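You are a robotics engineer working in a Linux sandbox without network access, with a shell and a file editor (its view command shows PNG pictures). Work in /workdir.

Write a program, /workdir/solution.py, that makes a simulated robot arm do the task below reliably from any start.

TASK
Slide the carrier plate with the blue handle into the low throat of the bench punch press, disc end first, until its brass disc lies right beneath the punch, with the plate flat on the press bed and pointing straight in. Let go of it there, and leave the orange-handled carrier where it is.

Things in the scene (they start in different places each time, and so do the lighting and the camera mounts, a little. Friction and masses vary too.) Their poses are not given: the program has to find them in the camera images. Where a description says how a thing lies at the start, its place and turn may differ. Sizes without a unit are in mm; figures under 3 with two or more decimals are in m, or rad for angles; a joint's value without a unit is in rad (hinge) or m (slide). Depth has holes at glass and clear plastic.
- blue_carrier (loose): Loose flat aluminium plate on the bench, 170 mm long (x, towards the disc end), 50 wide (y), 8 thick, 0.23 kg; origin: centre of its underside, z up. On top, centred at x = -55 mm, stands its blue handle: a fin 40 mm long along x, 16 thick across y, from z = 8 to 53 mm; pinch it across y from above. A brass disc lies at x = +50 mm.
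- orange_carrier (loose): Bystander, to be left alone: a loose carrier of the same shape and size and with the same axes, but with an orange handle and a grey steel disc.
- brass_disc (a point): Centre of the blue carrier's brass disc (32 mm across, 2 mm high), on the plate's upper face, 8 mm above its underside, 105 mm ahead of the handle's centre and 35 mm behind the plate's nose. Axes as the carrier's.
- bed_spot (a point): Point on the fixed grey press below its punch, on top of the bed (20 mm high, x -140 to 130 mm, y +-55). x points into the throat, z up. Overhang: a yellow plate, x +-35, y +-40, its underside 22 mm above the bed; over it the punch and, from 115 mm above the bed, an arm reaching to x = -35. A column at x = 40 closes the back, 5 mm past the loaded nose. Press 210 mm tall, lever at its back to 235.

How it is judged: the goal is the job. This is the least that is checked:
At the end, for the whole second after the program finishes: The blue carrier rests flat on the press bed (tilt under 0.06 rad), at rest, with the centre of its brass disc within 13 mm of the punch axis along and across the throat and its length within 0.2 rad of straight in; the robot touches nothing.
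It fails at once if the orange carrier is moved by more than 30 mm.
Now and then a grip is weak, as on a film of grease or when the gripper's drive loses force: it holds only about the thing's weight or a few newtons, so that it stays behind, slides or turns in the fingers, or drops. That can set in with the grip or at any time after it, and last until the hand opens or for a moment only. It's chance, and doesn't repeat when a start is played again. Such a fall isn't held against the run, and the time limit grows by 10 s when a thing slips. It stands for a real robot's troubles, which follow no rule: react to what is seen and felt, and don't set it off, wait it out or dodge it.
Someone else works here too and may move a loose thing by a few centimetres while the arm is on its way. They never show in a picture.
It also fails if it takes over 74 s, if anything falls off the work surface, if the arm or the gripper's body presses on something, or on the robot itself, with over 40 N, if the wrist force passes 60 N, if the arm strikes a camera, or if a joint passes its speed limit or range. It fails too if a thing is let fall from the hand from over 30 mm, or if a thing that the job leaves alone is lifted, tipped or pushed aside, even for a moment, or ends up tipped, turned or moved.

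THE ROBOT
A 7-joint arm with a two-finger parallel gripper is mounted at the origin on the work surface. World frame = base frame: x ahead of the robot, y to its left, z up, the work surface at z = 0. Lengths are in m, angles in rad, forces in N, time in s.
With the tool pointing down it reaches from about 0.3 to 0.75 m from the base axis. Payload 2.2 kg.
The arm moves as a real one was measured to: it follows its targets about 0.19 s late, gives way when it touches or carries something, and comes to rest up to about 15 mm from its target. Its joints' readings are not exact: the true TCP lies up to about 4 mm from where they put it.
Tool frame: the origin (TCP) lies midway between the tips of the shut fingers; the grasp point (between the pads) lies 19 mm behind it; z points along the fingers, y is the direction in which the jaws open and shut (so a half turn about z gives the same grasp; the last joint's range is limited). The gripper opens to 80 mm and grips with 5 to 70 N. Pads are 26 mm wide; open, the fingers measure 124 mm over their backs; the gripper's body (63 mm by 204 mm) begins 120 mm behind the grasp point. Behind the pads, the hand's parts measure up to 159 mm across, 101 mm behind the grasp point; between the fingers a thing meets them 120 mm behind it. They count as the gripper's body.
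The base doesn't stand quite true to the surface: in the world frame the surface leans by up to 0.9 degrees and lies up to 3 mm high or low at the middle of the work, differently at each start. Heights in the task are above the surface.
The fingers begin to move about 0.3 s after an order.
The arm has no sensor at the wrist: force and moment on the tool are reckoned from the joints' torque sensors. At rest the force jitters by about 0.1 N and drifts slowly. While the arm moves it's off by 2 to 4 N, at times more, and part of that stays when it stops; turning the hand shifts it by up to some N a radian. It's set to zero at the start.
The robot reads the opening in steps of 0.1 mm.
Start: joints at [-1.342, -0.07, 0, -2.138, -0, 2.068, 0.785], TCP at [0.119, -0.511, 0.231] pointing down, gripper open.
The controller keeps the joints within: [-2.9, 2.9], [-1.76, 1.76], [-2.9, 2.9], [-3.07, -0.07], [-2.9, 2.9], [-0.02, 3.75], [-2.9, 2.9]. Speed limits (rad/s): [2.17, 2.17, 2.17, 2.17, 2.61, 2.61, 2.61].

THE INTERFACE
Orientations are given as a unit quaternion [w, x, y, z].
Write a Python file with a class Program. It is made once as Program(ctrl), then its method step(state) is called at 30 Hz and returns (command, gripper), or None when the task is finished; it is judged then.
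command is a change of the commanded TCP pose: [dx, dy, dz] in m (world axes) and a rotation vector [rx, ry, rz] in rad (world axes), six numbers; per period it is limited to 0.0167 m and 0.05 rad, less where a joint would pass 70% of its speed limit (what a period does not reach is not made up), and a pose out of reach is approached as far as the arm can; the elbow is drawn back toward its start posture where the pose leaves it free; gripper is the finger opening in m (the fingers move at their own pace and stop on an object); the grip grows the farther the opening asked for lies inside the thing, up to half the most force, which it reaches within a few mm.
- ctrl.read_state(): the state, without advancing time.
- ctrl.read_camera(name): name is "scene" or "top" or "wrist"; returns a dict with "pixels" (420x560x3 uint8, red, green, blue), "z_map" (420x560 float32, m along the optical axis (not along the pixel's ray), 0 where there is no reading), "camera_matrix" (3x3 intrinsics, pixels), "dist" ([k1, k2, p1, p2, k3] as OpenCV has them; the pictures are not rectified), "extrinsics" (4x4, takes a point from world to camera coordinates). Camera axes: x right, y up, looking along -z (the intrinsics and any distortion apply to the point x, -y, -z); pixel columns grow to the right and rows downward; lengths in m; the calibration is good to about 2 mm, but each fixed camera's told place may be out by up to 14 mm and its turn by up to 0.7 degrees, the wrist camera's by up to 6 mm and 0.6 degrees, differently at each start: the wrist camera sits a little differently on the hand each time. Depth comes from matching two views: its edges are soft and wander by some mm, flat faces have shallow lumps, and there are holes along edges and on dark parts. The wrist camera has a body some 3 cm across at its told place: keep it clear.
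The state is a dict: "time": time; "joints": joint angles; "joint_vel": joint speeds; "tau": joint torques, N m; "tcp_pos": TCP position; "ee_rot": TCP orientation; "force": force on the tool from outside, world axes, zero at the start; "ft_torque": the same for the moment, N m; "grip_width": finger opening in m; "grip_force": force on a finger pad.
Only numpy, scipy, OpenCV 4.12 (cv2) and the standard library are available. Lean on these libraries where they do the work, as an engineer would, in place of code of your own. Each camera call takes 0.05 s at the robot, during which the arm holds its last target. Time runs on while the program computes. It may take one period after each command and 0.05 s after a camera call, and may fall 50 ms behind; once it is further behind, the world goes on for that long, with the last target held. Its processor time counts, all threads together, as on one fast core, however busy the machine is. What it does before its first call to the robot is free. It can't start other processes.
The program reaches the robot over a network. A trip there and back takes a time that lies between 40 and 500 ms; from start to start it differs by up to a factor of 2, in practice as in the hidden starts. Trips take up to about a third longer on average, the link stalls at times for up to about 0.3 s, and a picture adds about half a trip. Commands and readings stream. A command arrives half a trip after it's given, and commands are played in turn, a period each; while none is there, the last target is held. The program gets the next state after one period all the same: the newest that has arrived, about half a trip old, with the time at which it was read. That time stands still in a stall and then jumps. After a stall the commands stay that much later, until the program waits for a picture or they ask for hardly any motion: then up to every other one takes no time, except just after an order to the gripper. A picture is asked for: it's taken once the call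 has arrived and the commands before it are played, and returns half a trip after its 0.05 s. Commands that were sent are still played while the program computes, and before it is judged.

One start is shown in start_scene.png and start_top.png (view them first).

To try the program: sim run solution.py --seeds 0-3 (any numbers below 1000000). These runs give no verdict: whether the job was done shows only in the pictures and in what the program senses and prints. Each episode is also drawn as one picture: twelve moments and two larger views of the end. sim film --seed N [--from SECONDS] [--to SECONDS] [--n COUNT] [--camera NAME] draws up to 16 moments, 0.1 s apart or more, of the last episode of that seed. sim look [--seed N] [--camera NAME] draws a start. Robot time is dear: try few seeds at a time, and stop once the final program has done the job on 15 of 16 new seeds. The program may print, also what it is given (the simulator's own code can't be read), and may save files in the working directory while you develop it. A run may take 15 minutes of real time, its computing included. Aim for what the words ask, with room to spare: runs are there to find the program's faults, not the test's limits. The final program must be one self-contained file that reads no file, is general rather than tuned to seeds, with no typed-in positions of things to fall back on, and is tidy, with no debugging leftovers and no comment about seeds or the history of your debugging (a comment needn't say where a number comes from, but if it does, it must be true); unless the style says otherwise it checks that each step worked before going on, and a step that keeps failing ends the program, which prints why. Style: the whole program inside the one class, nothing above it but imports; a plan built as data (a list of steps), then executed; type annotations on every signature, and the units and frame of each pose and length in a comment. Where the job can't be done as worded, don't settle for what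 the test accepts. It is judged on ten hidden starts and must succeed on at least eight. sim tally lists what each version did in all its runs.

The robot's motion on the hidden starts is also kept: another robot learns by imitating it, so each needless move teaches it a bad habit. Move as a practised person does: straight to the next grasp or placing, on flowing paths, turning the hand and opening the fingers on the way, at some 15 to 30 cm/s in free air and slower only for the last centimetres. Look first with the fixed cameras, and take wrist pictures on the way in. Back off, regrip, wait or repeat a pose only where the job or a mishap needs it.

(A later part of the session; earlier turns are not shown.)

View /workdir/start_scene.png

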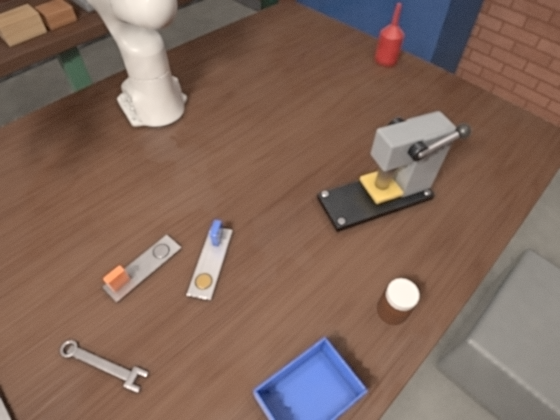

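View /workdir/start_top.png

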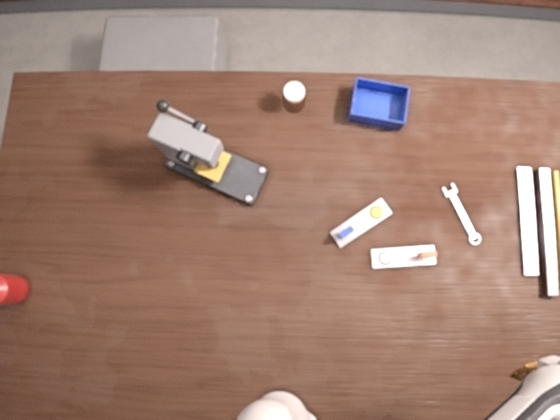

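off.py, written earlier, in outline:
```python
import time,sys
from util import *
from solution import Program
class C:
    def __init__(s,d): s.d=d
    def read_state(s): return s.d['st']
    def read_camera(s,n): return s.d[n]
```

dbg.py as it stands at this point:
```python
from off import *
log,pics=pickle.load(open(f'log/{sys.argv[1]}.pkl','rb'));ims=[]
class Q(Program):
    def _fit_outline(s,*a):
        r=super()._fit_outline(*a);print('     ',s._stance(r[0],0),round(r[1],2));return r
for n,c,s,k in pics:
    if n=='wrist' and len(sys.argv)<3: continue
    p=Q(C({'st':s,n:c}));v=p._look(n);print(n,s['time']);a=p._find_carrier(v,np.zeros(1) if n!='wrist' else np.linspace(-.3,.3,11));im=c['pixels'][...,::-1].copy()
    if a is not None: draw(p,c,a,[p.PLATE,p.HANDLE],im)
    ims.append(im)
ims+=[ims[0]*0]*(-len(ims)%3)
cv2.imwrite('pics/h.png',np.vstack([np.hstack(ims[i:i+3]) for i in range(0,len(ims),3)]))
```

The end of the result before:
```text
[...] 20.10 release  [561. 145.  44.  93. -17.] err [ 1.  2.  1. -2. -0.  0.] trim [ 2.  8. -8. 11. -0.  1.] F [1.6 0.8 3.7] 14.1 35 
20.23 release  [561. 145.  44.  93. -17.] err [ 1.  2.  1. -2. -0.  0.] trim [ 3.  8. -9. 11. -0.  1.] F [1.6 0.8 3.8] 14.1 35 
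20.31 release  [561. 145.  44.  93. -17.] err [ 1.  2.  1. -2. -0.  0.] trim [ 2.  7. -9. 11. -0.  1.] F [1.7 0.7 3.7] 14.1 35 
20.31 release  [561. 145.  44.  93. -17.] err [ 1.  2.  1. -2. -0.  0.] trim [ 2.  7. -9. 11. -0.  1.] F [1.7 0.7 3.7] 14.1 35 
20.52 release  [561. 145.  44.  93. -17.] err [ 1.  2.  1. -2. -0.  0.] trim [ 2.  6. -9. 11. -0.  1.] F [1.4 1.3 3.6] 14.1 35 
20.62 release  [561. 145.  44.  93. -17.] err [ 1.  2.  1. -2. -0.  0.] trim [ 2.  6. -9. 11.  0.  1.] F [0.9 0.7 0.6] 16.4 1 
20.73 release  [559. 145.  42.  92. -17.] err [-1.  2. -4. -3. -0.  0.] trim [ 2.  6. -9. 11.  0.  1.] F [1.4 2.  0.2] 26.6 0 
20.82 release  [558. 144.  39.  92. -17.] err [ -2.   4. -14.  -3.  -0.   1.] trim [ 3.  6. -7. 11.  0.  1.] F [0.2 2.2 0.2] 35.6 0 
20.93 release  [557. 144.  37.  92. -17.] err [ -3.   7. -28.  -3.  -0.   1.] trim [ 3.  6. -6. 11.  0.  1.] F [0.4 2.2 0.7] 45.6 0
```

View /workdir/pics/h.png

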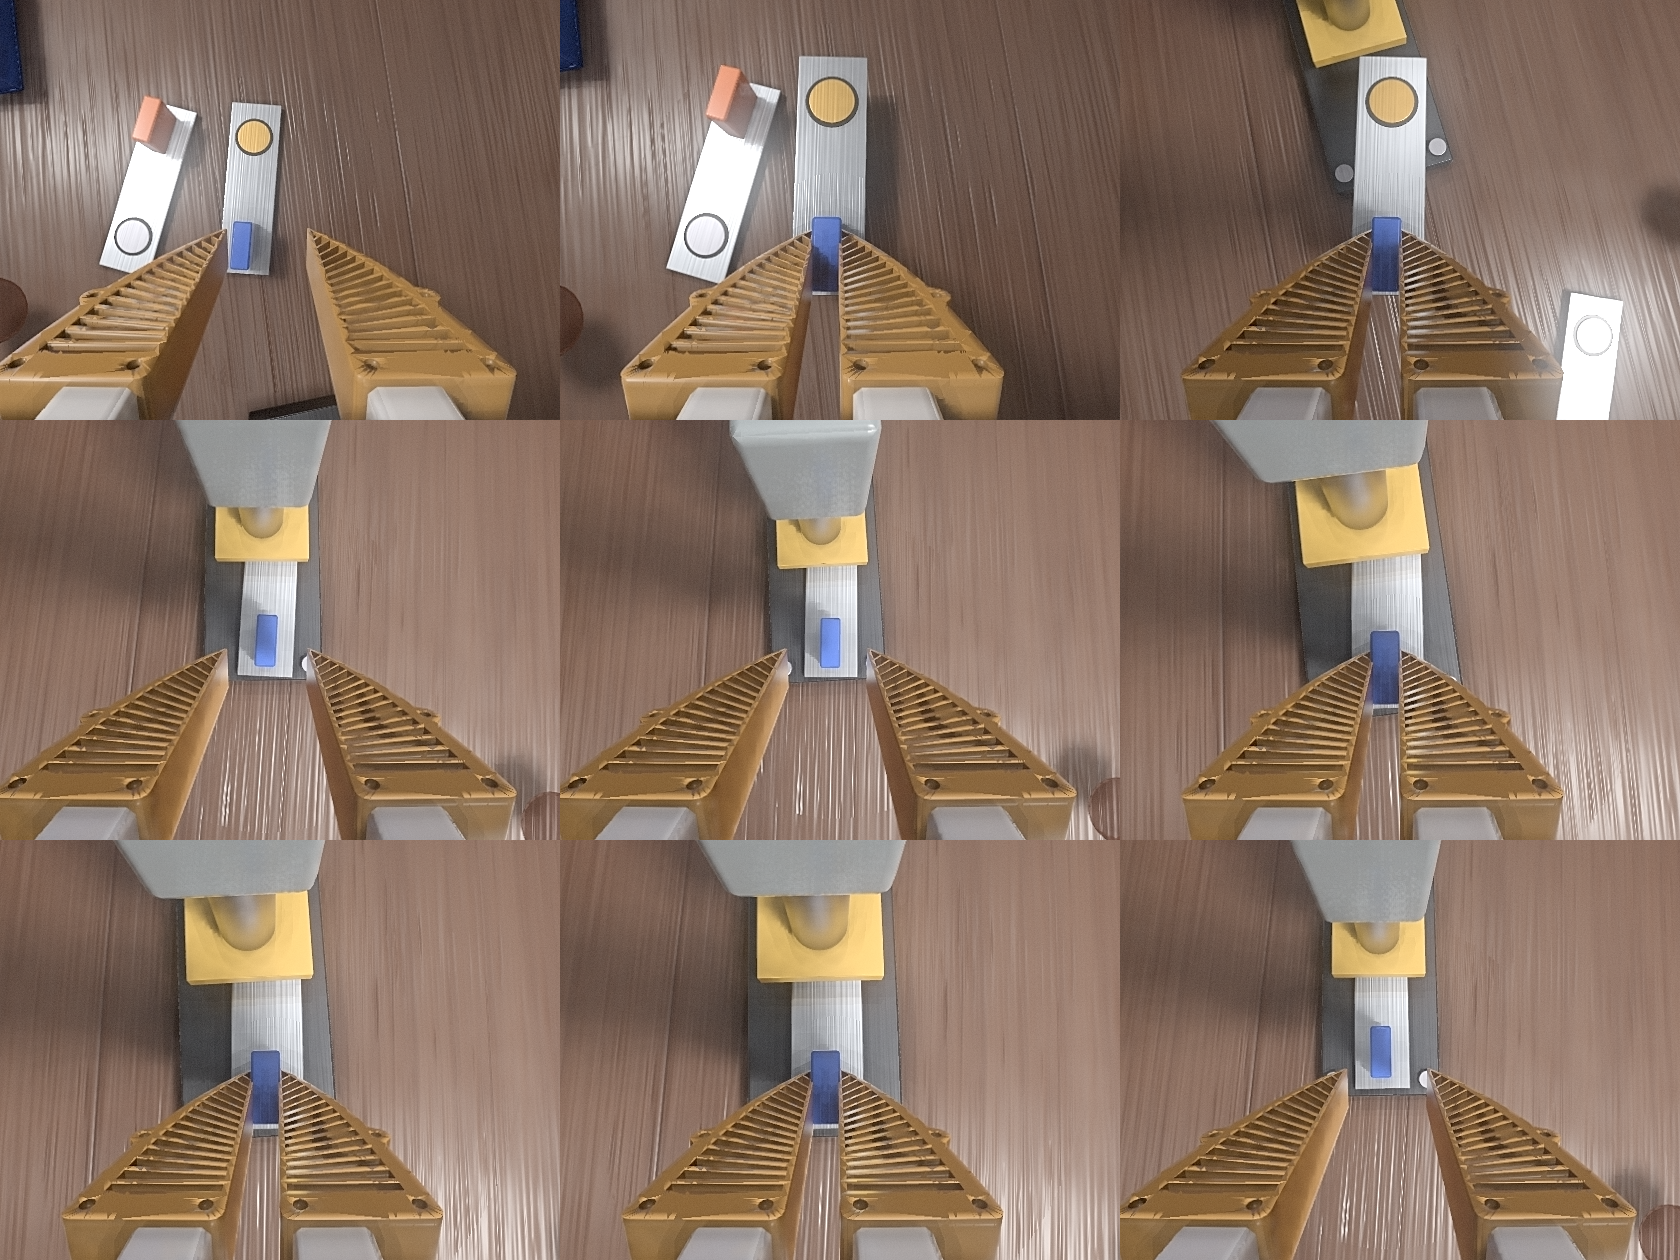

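```bash
cd /workdir; cat > z.py <<'E'
from off import *
ims=[]
for f in sys.argv[1:]:
    log,pics=pickle.load(open(f'log/{f}.pkl','rb'))
    W=[x for x in pics if x[0]=='wrist'];n,c,s,k=[x for x in W if log[min(x[3],len(log)-1)-1]['cur']=='release'][0]
    p=Program(C({'st':s,n:c}));v=p._look(n);l=log[k-1];a,m=p._fit_carrier(v,[l['carrier']]);b=p._fit_press(v,l['press'])
    print(f,p._stance(np.linalg.inv(b)@a@p._pose(.05,0,0),0),m,'prior',p._stance(np.linalg.inv(l['press'])@l['carrier']@p._pose(.05,0,0),0),'press chg',p._stance(np.linalg.inv(l['press'])@b,0))
    im=c['pixels'][...,::-1].copy();h=cv2.applyColorMap((np.clip(np.nan_to_num(v.height)/.04,0,1)*255).astype(np.uint8),cv2.COLORMAP_TURBO);h=cv2.resize(h,(560,420),interpolation=0)
    o=[]
    for i in(im,h):
        draw(p,c,a,[p.PLATE,p.HANDLE],i);draw(p,c,b,[p.BED,p.OVERHANG],i);o.append(cv2.resize(i[90:310,190:350],None,fx=2.6,fy=2.6))
    ims.append(np.vstack(o))
cv2.imwrite('pics/h.png',np.hstack(ims))
E
python3 z.py 7c5ad 10caf aa362 a08f5
cat > jid.py <<'E'
from off import *
from scipy.optimize import least_squares
TT=np.eye(4);TT[:3,:3]=R.from_euler('z',-np.pi/4).as_matrix();TT[2,3]=.3123;F=np.diag([1,-1,-1,1.])
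def qc(st,q):
    W=np.linalg.inv(Program._pose(*st)@F)
    def e(x):
        T=W@fk(np.insert(x,2,q[2]))@TT;return np.r_[T[:3,3],cv2.Rodrigues(T[:3,:3])[0].ravel()]
    return np.insert(least_squares(e,np.delete(q,2),method='lm').x,2,q[2])
if __name__=='__main__':
  for f in sys.argv[1:]:
    log,pics=pickle.load(open(f'log/{f}.pkl','rb'))
    V=np.array([l['st']['joint_vel'] for l in log]);print(f,abs(V).max(0))
    t=np.array([l['st']['time'] for l in log]);Q=np.array([l['st']['joints'] for l in log]);QC=np.array([qc(l['target']+l['trim'],l['st']['joints']) for l in log])
    im=np.full((6*260,1800,3),255,np.uint8);t0,t1=t[-1]-8,t[-1];m=t>t0
    for r,j in enumerate((0,1,3,4,5,6)):
        k=(t>t1-5.5);lo,hi=min(Q[k,j].min(),QC[k,j].min()),max(Q[k,j].max(),QC[k,j].max())
        for A,col in((Q,(255,0,0)),(QC,(0,0,255))):
            cv2.polylines(im,[np.c_[(t[m]-t0)/8*1800,r*260+250-np.clip((A[m,j]-lo)/(hi-lo),-.04,1.04)*240].astype(np.int32)],False,col,1,cv2.LINE_AA)
        cv2.putText(im,f'q{j+1} span {hi-lo:.3f}',(5,r*260+130),0,.7,(0,0,0),2)
    for s in range(9): cv2.line(im,(s*225,0),(s*225,1560),(200,200,200))
  cv2.imwrite('pics/j.png',im)
E
python3 jid.py 7c5ad 10caf aa362 49e59 a08f5
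```

View /workdir/pics/h.png

View /workdir/pics/j.png

```text
7c5ad [1.356 0.813 1.09  0.717 1.021 0.603 1.849]
10caf [0.526 0.749 0.239 1.059 0.4   0.852 1.2  ]
aa362 [0.45  0.788 0.141 1.27  0.295 0.655 1.276]
49e59 [0.55  0.825 0.181 1.205 0.42  0.875 1.207]
a08f5 [0.456 0.841 0.165 1.133 0.477 0.661 1.103]
Traceback (most recent call last):
ValueError: not enough values to unpack (expected 2, got 0)

During handling of the above exception, another exception occurred:

Traceback (most recent call last):
  File "/workdir/z.py", line 7, in <module>
    print(f,p._stance(np.linalg.inv(b)@a@p._pose(.05,0,0),0),m,'prior',p._stance(np.linalg.inv(l['press'])@l['carrier']@p._pose(.05,0,0),0),'press chg',p._stance(np.linalg.inv(l['press'])@b,0))
                      ~~~~~~~~~~~~~^^^
numpy.linalg.LinAlgError: 0-dimensional array given. Array must be at least two-dimensional
```

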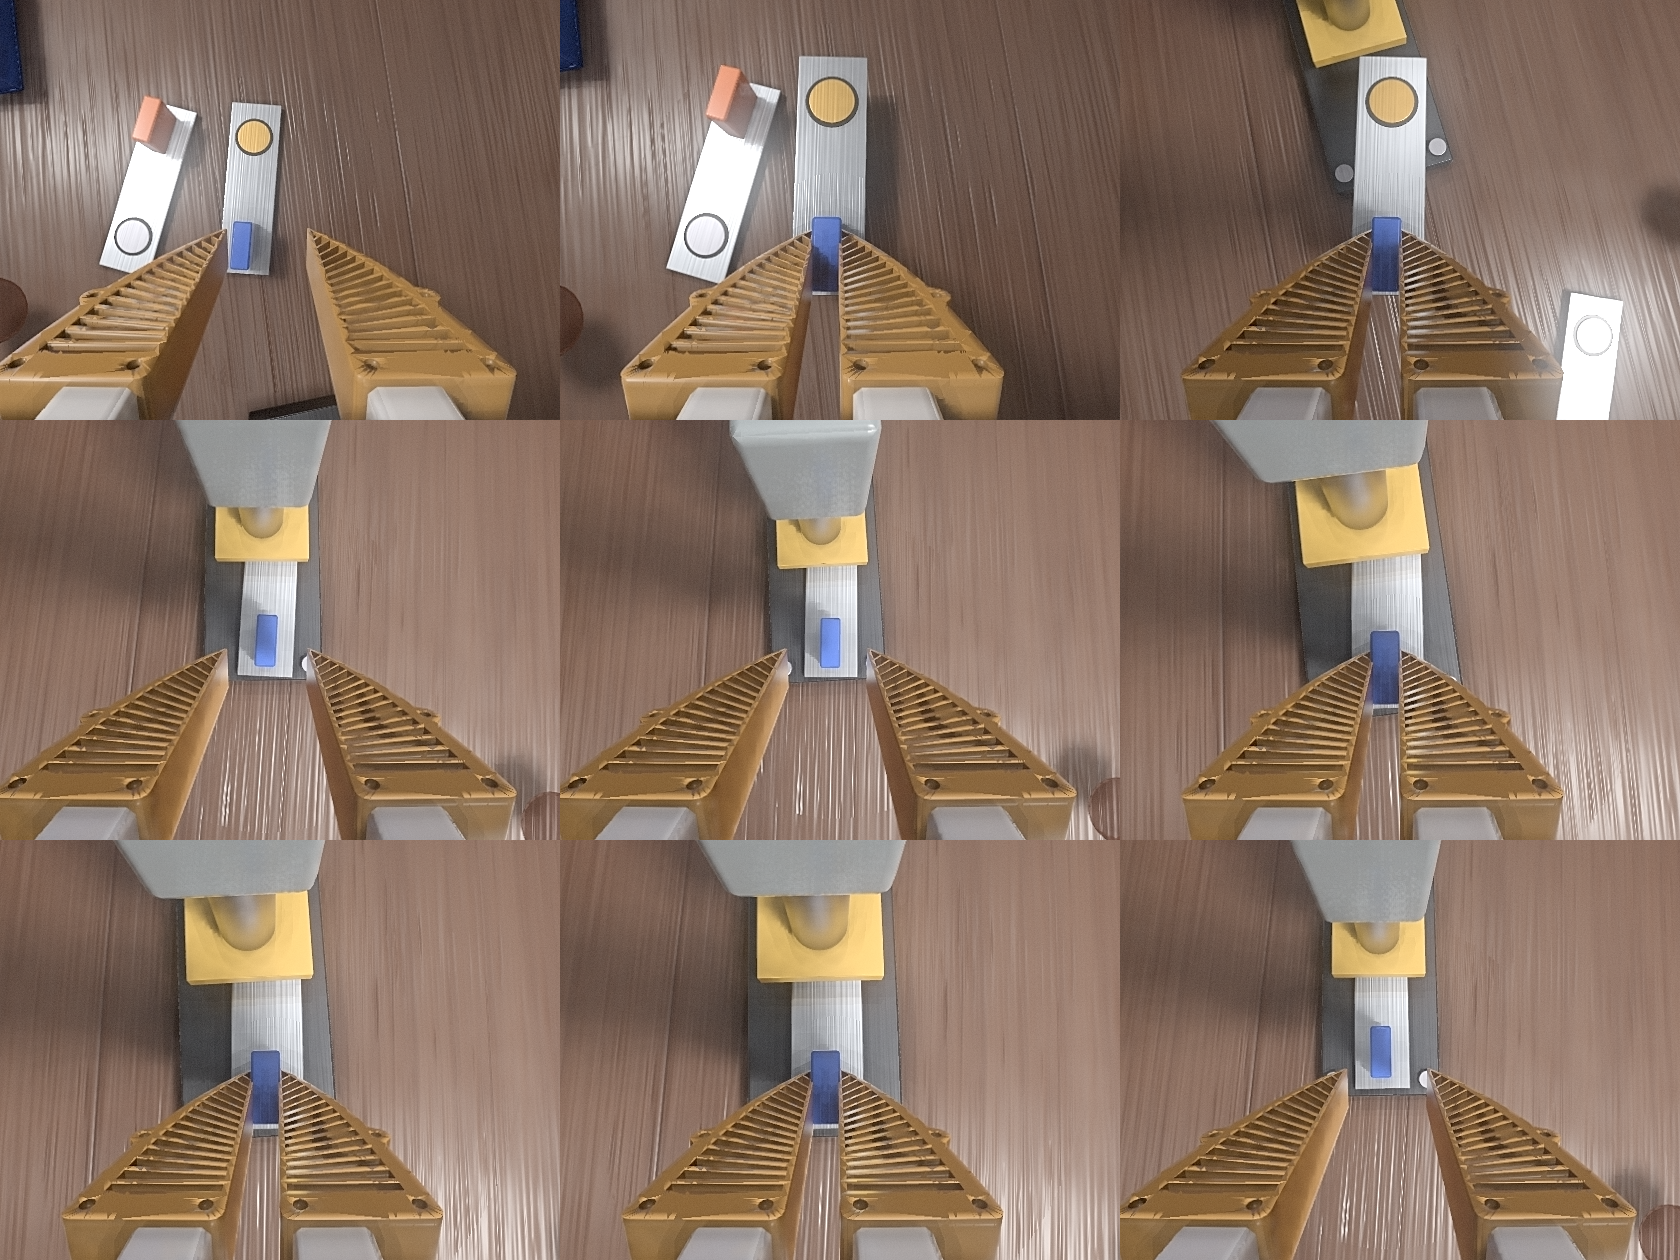

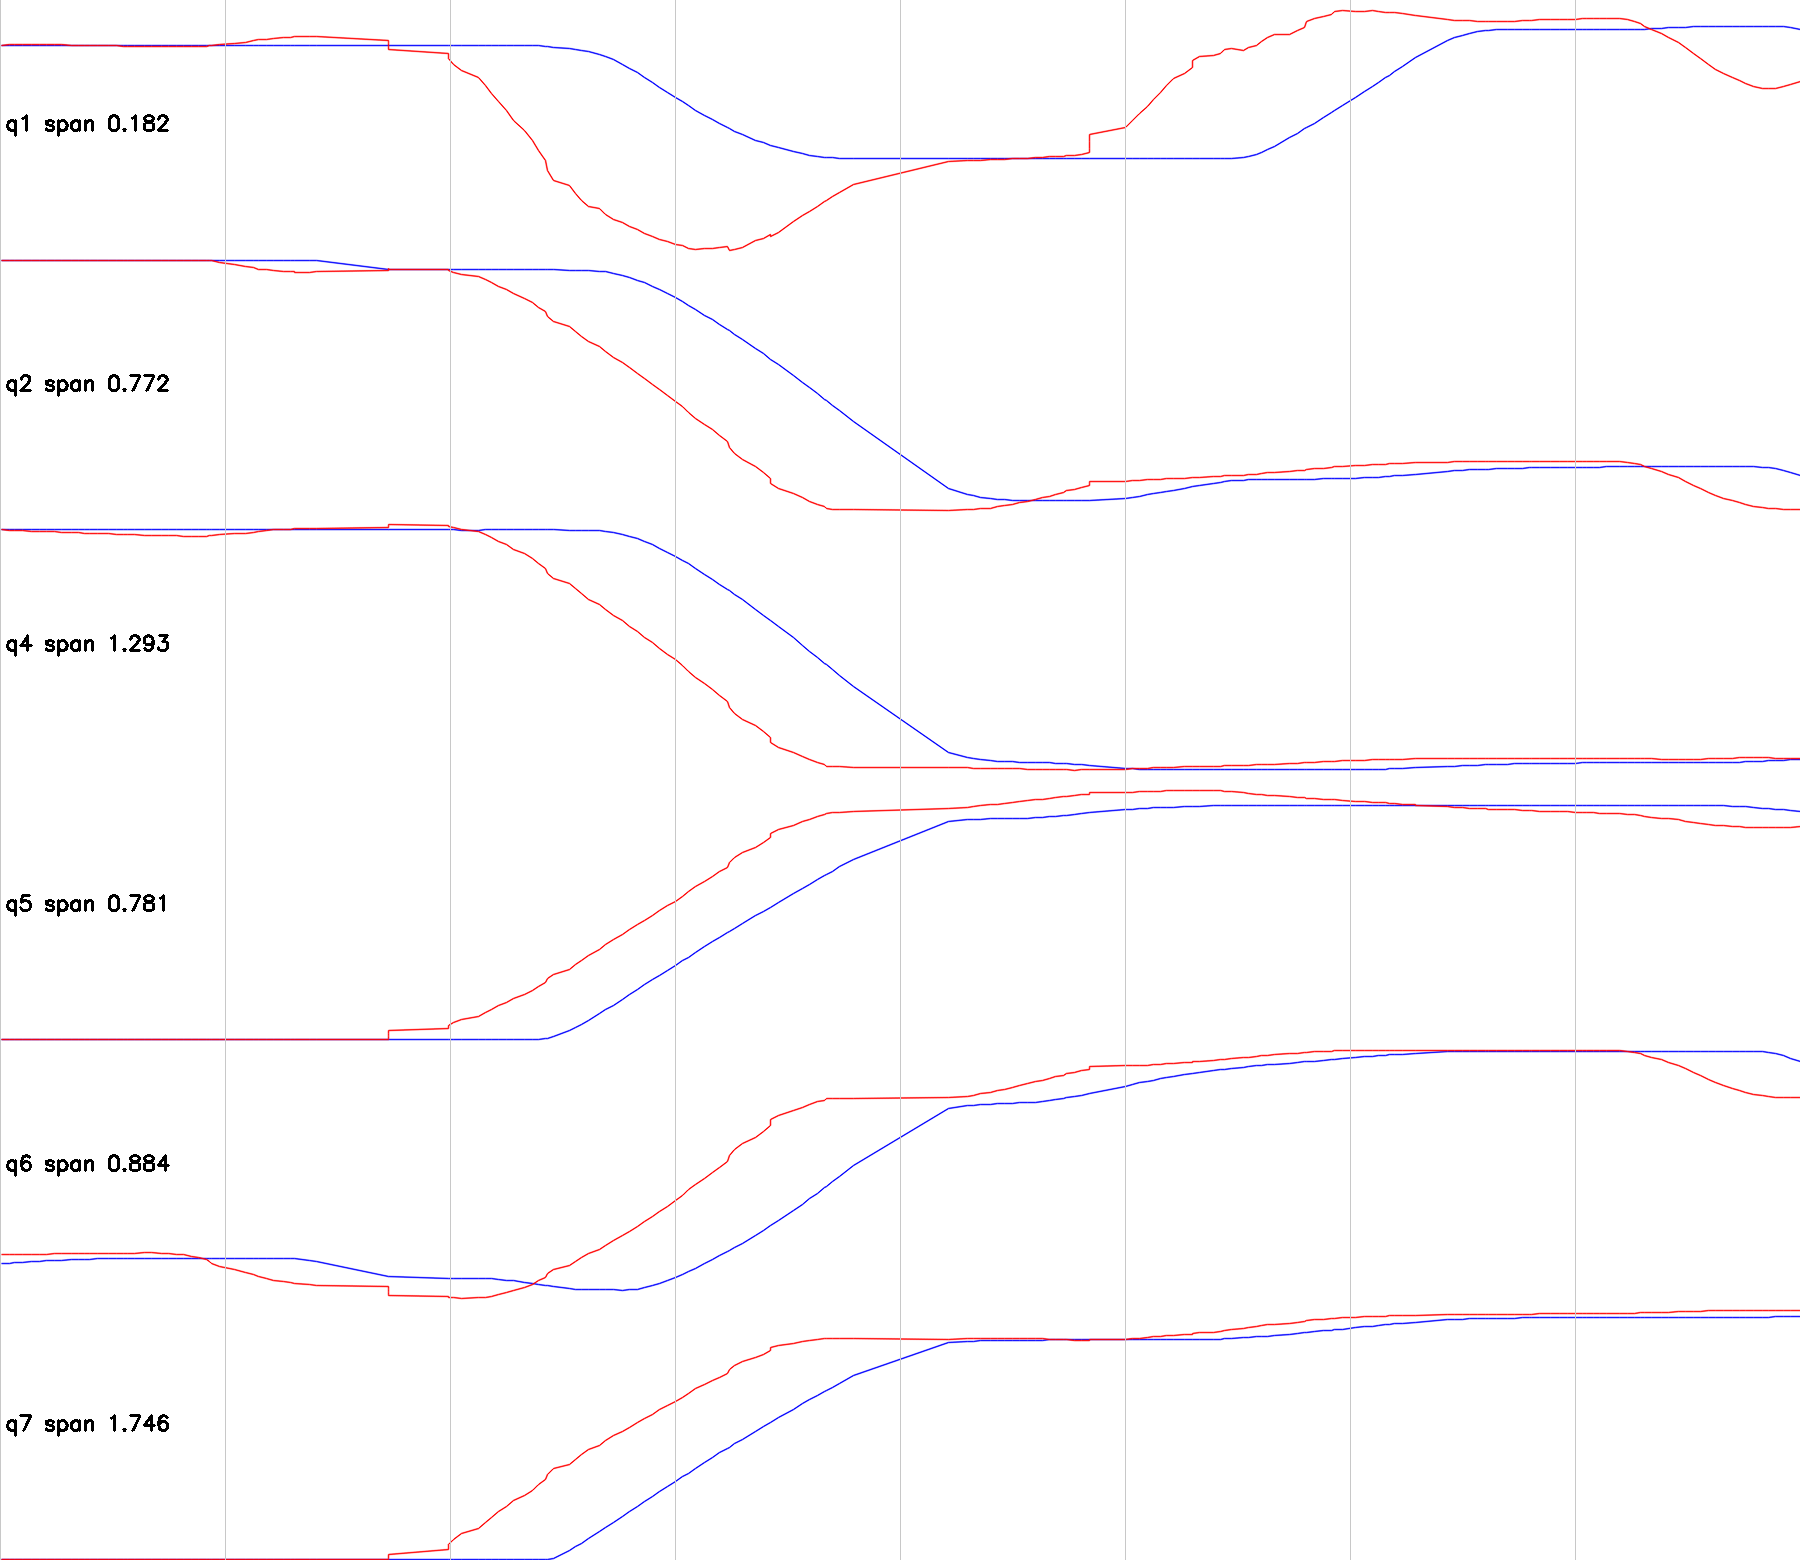

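```bash
cd /workdir; sed -i "s/\[0\]$/[0]/; s/log\[min(x\[3\],len(log)-1)-1\]\['cur'\]=='release'\]/log[x[3]-1]['cur']=='release']/" z.py; sed -i "s/b=p._fit_press(v,l\['press'\])/p.bench=v.bench;b=p._fit_press(v,l['press']);print(b is None,l['cur'],s['time'])/" z.py; python3 z.py 7c5ad 10caf aa362 a08f5 2>&1 | grep -v '^ '
cat > fit.py <<'E'
from jid import *
def load(f):
    log,pics=pickle.load(open(f'log/{f}.pkl','rb'))
    t=np.array([l['st']['time'] for l in log]);Q=np.array([l['st']['joints'] for l in log]);QC=np.array([qc(l['target']+l['trim'],l['st']['joints']) for l in log])
    cuts=sorted({0,len(log)}|{p[3] for p in pics});tc=np.zeros(len(t));t[0]=t[1]-1/30
    for a,b in zip(cuts,cuts[1:]):
        k=np.arange(a,b)/30;tc[a:b]=k+np.percentile((t[a:b]-k)[1:] if b-a>1 else t[a:b]-k,70)
    return t,Q,np.maximum.accumulate(tc),QC
for f in sys.argv[1:]:
    t,Q,tc,QC=load(f);T=np.arange(t[0],t[-1],.01);J=[0,1,3,4,5,6]
    def sim(x):
        U=np.array([np.interp(T-x[0],tc,QC[:,j]) for j in J]).T+x[13:19];q=Q[0,J].copy();o=np.empty_like(U)
        for i,u in enumerate(U):
            e=u-q;q=q+.01*(e-np.clip(e,-x[7:13],x[7:13]))/x[1:7];o[i]=q
        return (np.array([np.interp(t,T,c) for c in o.T]).T-Q[:,J])
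    w=1/(1+abs(np.gradient(Q[:,J],axis=0)*30)/.2)
    r=least_squares(lambda x:(sim(x)*w).ravel(),[.25]+[.18]*6+[.01]*6+[0]*6,loss='soft_l1',f_scale=.004,diff_step=1e-3,x_scale=[.1]*7+[.01]*12,max_nfev=20)
    print(f,r.x[0].round(3),'tau',r.x[1:7],'dead',r.x[7:13],'off',r.x[13:],'rms',np.median(abs(sim(r.x)),axis=0))
E
python3 fit.py 10caf aa362 49e59 a08f5 8b418; python3 - <<'E'
from off import *
log,pics=pickle.load(open('log/7c5ad.pkl','rb'));p=Program(C({'st':log[0]['st']}))
for l in log[::5]:
    if 6.9<l['st']['time']<10.8: print(round(l['st']['time'],2),l['target'][:4],l['st']['joints'],l['st']['joint_vel'].round(1),p._joints(l['target']))
E
```

```text
True release 1.0667
Traceback (most recent call last):
ValueError: not enough values to unpack (expected 2, got 0)

During handling of the above exception, another exception occurred:

Traceback (most recent call last):
numpy.linalg.LinAlgError: 0-dimensional array given. Array must be at least two-dimensional
10caf 0.379 tau [0.234 0.203 0.256 0.031 0.192 0.118] dead [0.005 0.021 0.019 0.033 0.017 0.024] off [-0.     0.001 -0.007 -0.004  0.007  0.002] rms [0.009 0.005 0.007 0.005 0.007 0.01 ]
aa362 0.343 tau [0.358 0.277 0.281 0.002 0.207 0.162] dead [0.023 0.011 0.012 0.033 0.019 0.017] off [ 0.029  0.003 -0.011  0.002  0.014 -0.007] rms [0.012 0.006 0.004 0.011 0.004 0.008]
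49e59 0.289 tau [0.303 0.257 0.247 0.083 0.175 0.18 ] dead [-0.005  0.014  0.013  0.042  0.024  0.008] off [-0.001 -0.007 -0.011  0.01   0.013  0.   ] rms [0.016 0.006 0.008 0.005 0.004 0.005]
a08f5 0.32 tau [0.205 0.254 0.3   0.041 0.216 0.131] dead [0.035 0.012 0.011 0.039 0.015 0.017] off [ 0.029  0.005 -0.009 -0.004  0.008 -0.004] rms [0.005 0.006 0.008 0.007 0.007 0.006]
8b418 0.267 tau [0.189 0.211 0.226 0.149 0.162 0.148] dead [-0.007  0.016  0.014  0.025  0.02   0.019] off [-0.006  0.002 -0.008  0.001  0.009 -0.008] rms [0.011 0.004 0.005 0.006 0.004 0.005]
7.23 [ 0.597 -0.05   0.09  -1.702] [ 0.085  0.37  -0.047 -1.981 -0.405  2.298  2.807] [ 0.  -0.1 -0.  -0.   0.  -0.1 -0. ] [ 0.043  0.345  0.    -1.99  -0.421  2.261  2.808]
7.39 [ 0.575 -0.049  0.09  -1.668] [ 0.087  0.365 -0.048 -1.985 -0.404  2.295  2.806] [ 0. -0. -0. -0. -0. -0.  0.] [ 0.043  0.283  0.    -2.084 -0.434  2.297  2.794]
7.57 [ 0.543 -0.044  0.09  -1.479] [ 0.087  0.365 -0.049 -1.993 -0.404  2.295  2.806] [ 0.  -0.  -0.  -0.1 -0.   0.  -0. ] [ 0.043  0.171  0.    -2.258 -0.48   2.402  2.667]
7.74 [ 0.527 -0.038  0.09  -1.263] [ 0.091  0.338 -0.051 -2.042 -0.404  2.3    2.78 ] [ 0.  -0.3 -0.  -0.5  0.   0.2 -0.4] [ 0.038  0.095  0.    -2.376 -0.521  2.503  2.501]
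7.91 [ 0.517 -0.031  0.09  -1.046] [ 0.094  0.267 -0.051 -2.154 -0.412  2.356  2.69 ] [ 0.  -0.5 -0.  -0.7 -0.2  0.4 -0.6] [ 0.027  0.04   0.    -2.466 -0.547  2.598  2.316]
8.06 [ 0.511 -0.024  0.09  -0.829] [ 0.094  0.195 -0.051 -2.259 -0.443  2.429  2.57 ] [-0.  -0.5 -0.  -0.7 -0.2  0.5 -0.9] [ 0.011 -0.001  0.    -2.536 -0.552  2.691  2.106]
8.22 [ 0.508 -0.018  0.09  -0.613] [ 0.094  0.119 -0.051 -2.368 -0.473  2.518  2.403] [-0.  -0.4 -0.  -0.6 -0.1  0.5 -1.1] [-0.007 -0.028  0.    -2.592 -0.52   2.778  1.86 ]
8.4 [ 0.507 -0.011  0.09  -0.396] [ 0.084  0.056 -0.051 -2.464 -0.487  2.614  2.197] [-0.1 -0.3 -0.  -0.5  0.   0.5 -1.3] [-0.018 -0.045  0.    -2.635 -0.429  2.855  1.561]
8.56 [ 0.507 -0.003  0.09  -0.179] [ 0.074  0.014 -0.057 -2.532 -0.487  2.698  1.984] [-0.  -0.2 -0.1 -0.4 -0.   0.5 -1.4] [-0.014 -0.051  0.    -2.664 -0.257  2.911  1.194]
8.74 [0.508 0.004 0.09  0.037] [ 0.071 -0.018 -0.076 -2.594 -0.45   2.787  1.698] [ 0.  -0.1 -0.1 -0.3  0.5  0.4 -1.7] [ 0.007 -0.05   0.    -2.671 -0.008  2.931  0.765]
8.91 [0.511 0.011 0.09  0.254] [ 0.082 -0.036 -0.1   -2.631 -0.342  2.846  1.395] [ 0.2 -0.1 -0.2 -0.2  0.8  0.3 -1.8] [ 0.028 -0.04   0.    -2.649  0.239  2.908  0.338]
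9.07 [0.515 0.019 0.09  0.47 ] [ 0.126 -0.045 -0.141 -2.65  -0.194  2.875  1.088] [ 0.3 -0.  -0.3 -0.1  1.   0.1 -1.8] [ 0.033 -0.022  0.    -2.607  0.407  2.85  -0.025]
9.24 [0.52  0.027 0.09  0.687] [ 0.185 -0.047 -0.187 -2.653 -0.027  2.882  0.782] [ 0.4 -0.  -0.3 -0.   1.   0.  -1.8] [ 0.023  0.004  0.    -2.551  0.495  2.772 -0.319]
9.4 [0.527 0.035 0.09  0.904] [ 0.24  -0.047 -0.23  -2.653  0.132  2.882  0.492] [ 0.3 -0.  -0.2  0.   1.  -0.  -1.8] [ 0.01   0.039  0.    -2.485  0.525  2.683 -0.561]
9.56 [0.534 0.043 0.09  1.12 ] [ 0.283 -0.047 -0.264 -2.644  0.277  2.87   0.204] [ 0.2  0.  -0.2  0.1  0.8 -0.2 -1.8] [-0.002  0.083  0.    -2.409  0.521  2.589 -0.767]
9.72 [0.542 0.052 0.09  1.337] [ 0.307 -0.045 -0.288 -2.616  0.388  2.82  -0.058] [ 0.1  0.  -0.1  0.2  0.5 -0.3 -1.4] [-0.009  0.135  0.    -2.321  0.496  2.493 -0.949]
9.9 [0.551 0.06  0.09  1.542] [ 0.308 -0.027 -0.295 -2.565  0.47   2.74  -0.33 ] [-0.   0.2 -0.   0.4  0.4 -0.5 -1.5] [-0.009  0.19   0.    -2.229  0.461  2.401 -1.107]
10.07 [0.556 0.064 0.09  1.658] [ 0.3    0.009 -0.295 -2.496  0.509  2.646 -0.565] [-0.1  0.3  0.   0.5  0.1 -0.6 -1.3] [-0.006  0.224  0.    -2.174  0.438  2.35  -1.191]
10.24 [0.557 0.065 0.09  1.677] [ 0.27   0.061 -0.277 -2.407  0.517  2.542 -0.785] [-0.2  0.3  0.2  0.5 -0.  -0.6 -1.1] [-0.006  0.23   0.    -2.164  0.434  2.341 -1.206]
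10.76 [0.558 0.063 0.087 1.676] [ 0.203  0.174 -0.214 -2.258  0.517  2.426 -1.032] [-0.  0.  0.  0. -0. -0. -0.] [-0.01   0.24   0.    -2.159  0.436  2.344 -1.211]
scipy/optimize/_lsq/least_squares.py:235: RuntimeWarning: overflow encountered in square
  z = (f / f_scale) ** 2
/workdir/fit.py:14: RuntimeWarning: overflow encountered in divide
  e=u-q;q=q+.01*(e-np.clip(e,-x[7:13],x[7:13]))/x[1:7];o[i]=q
```

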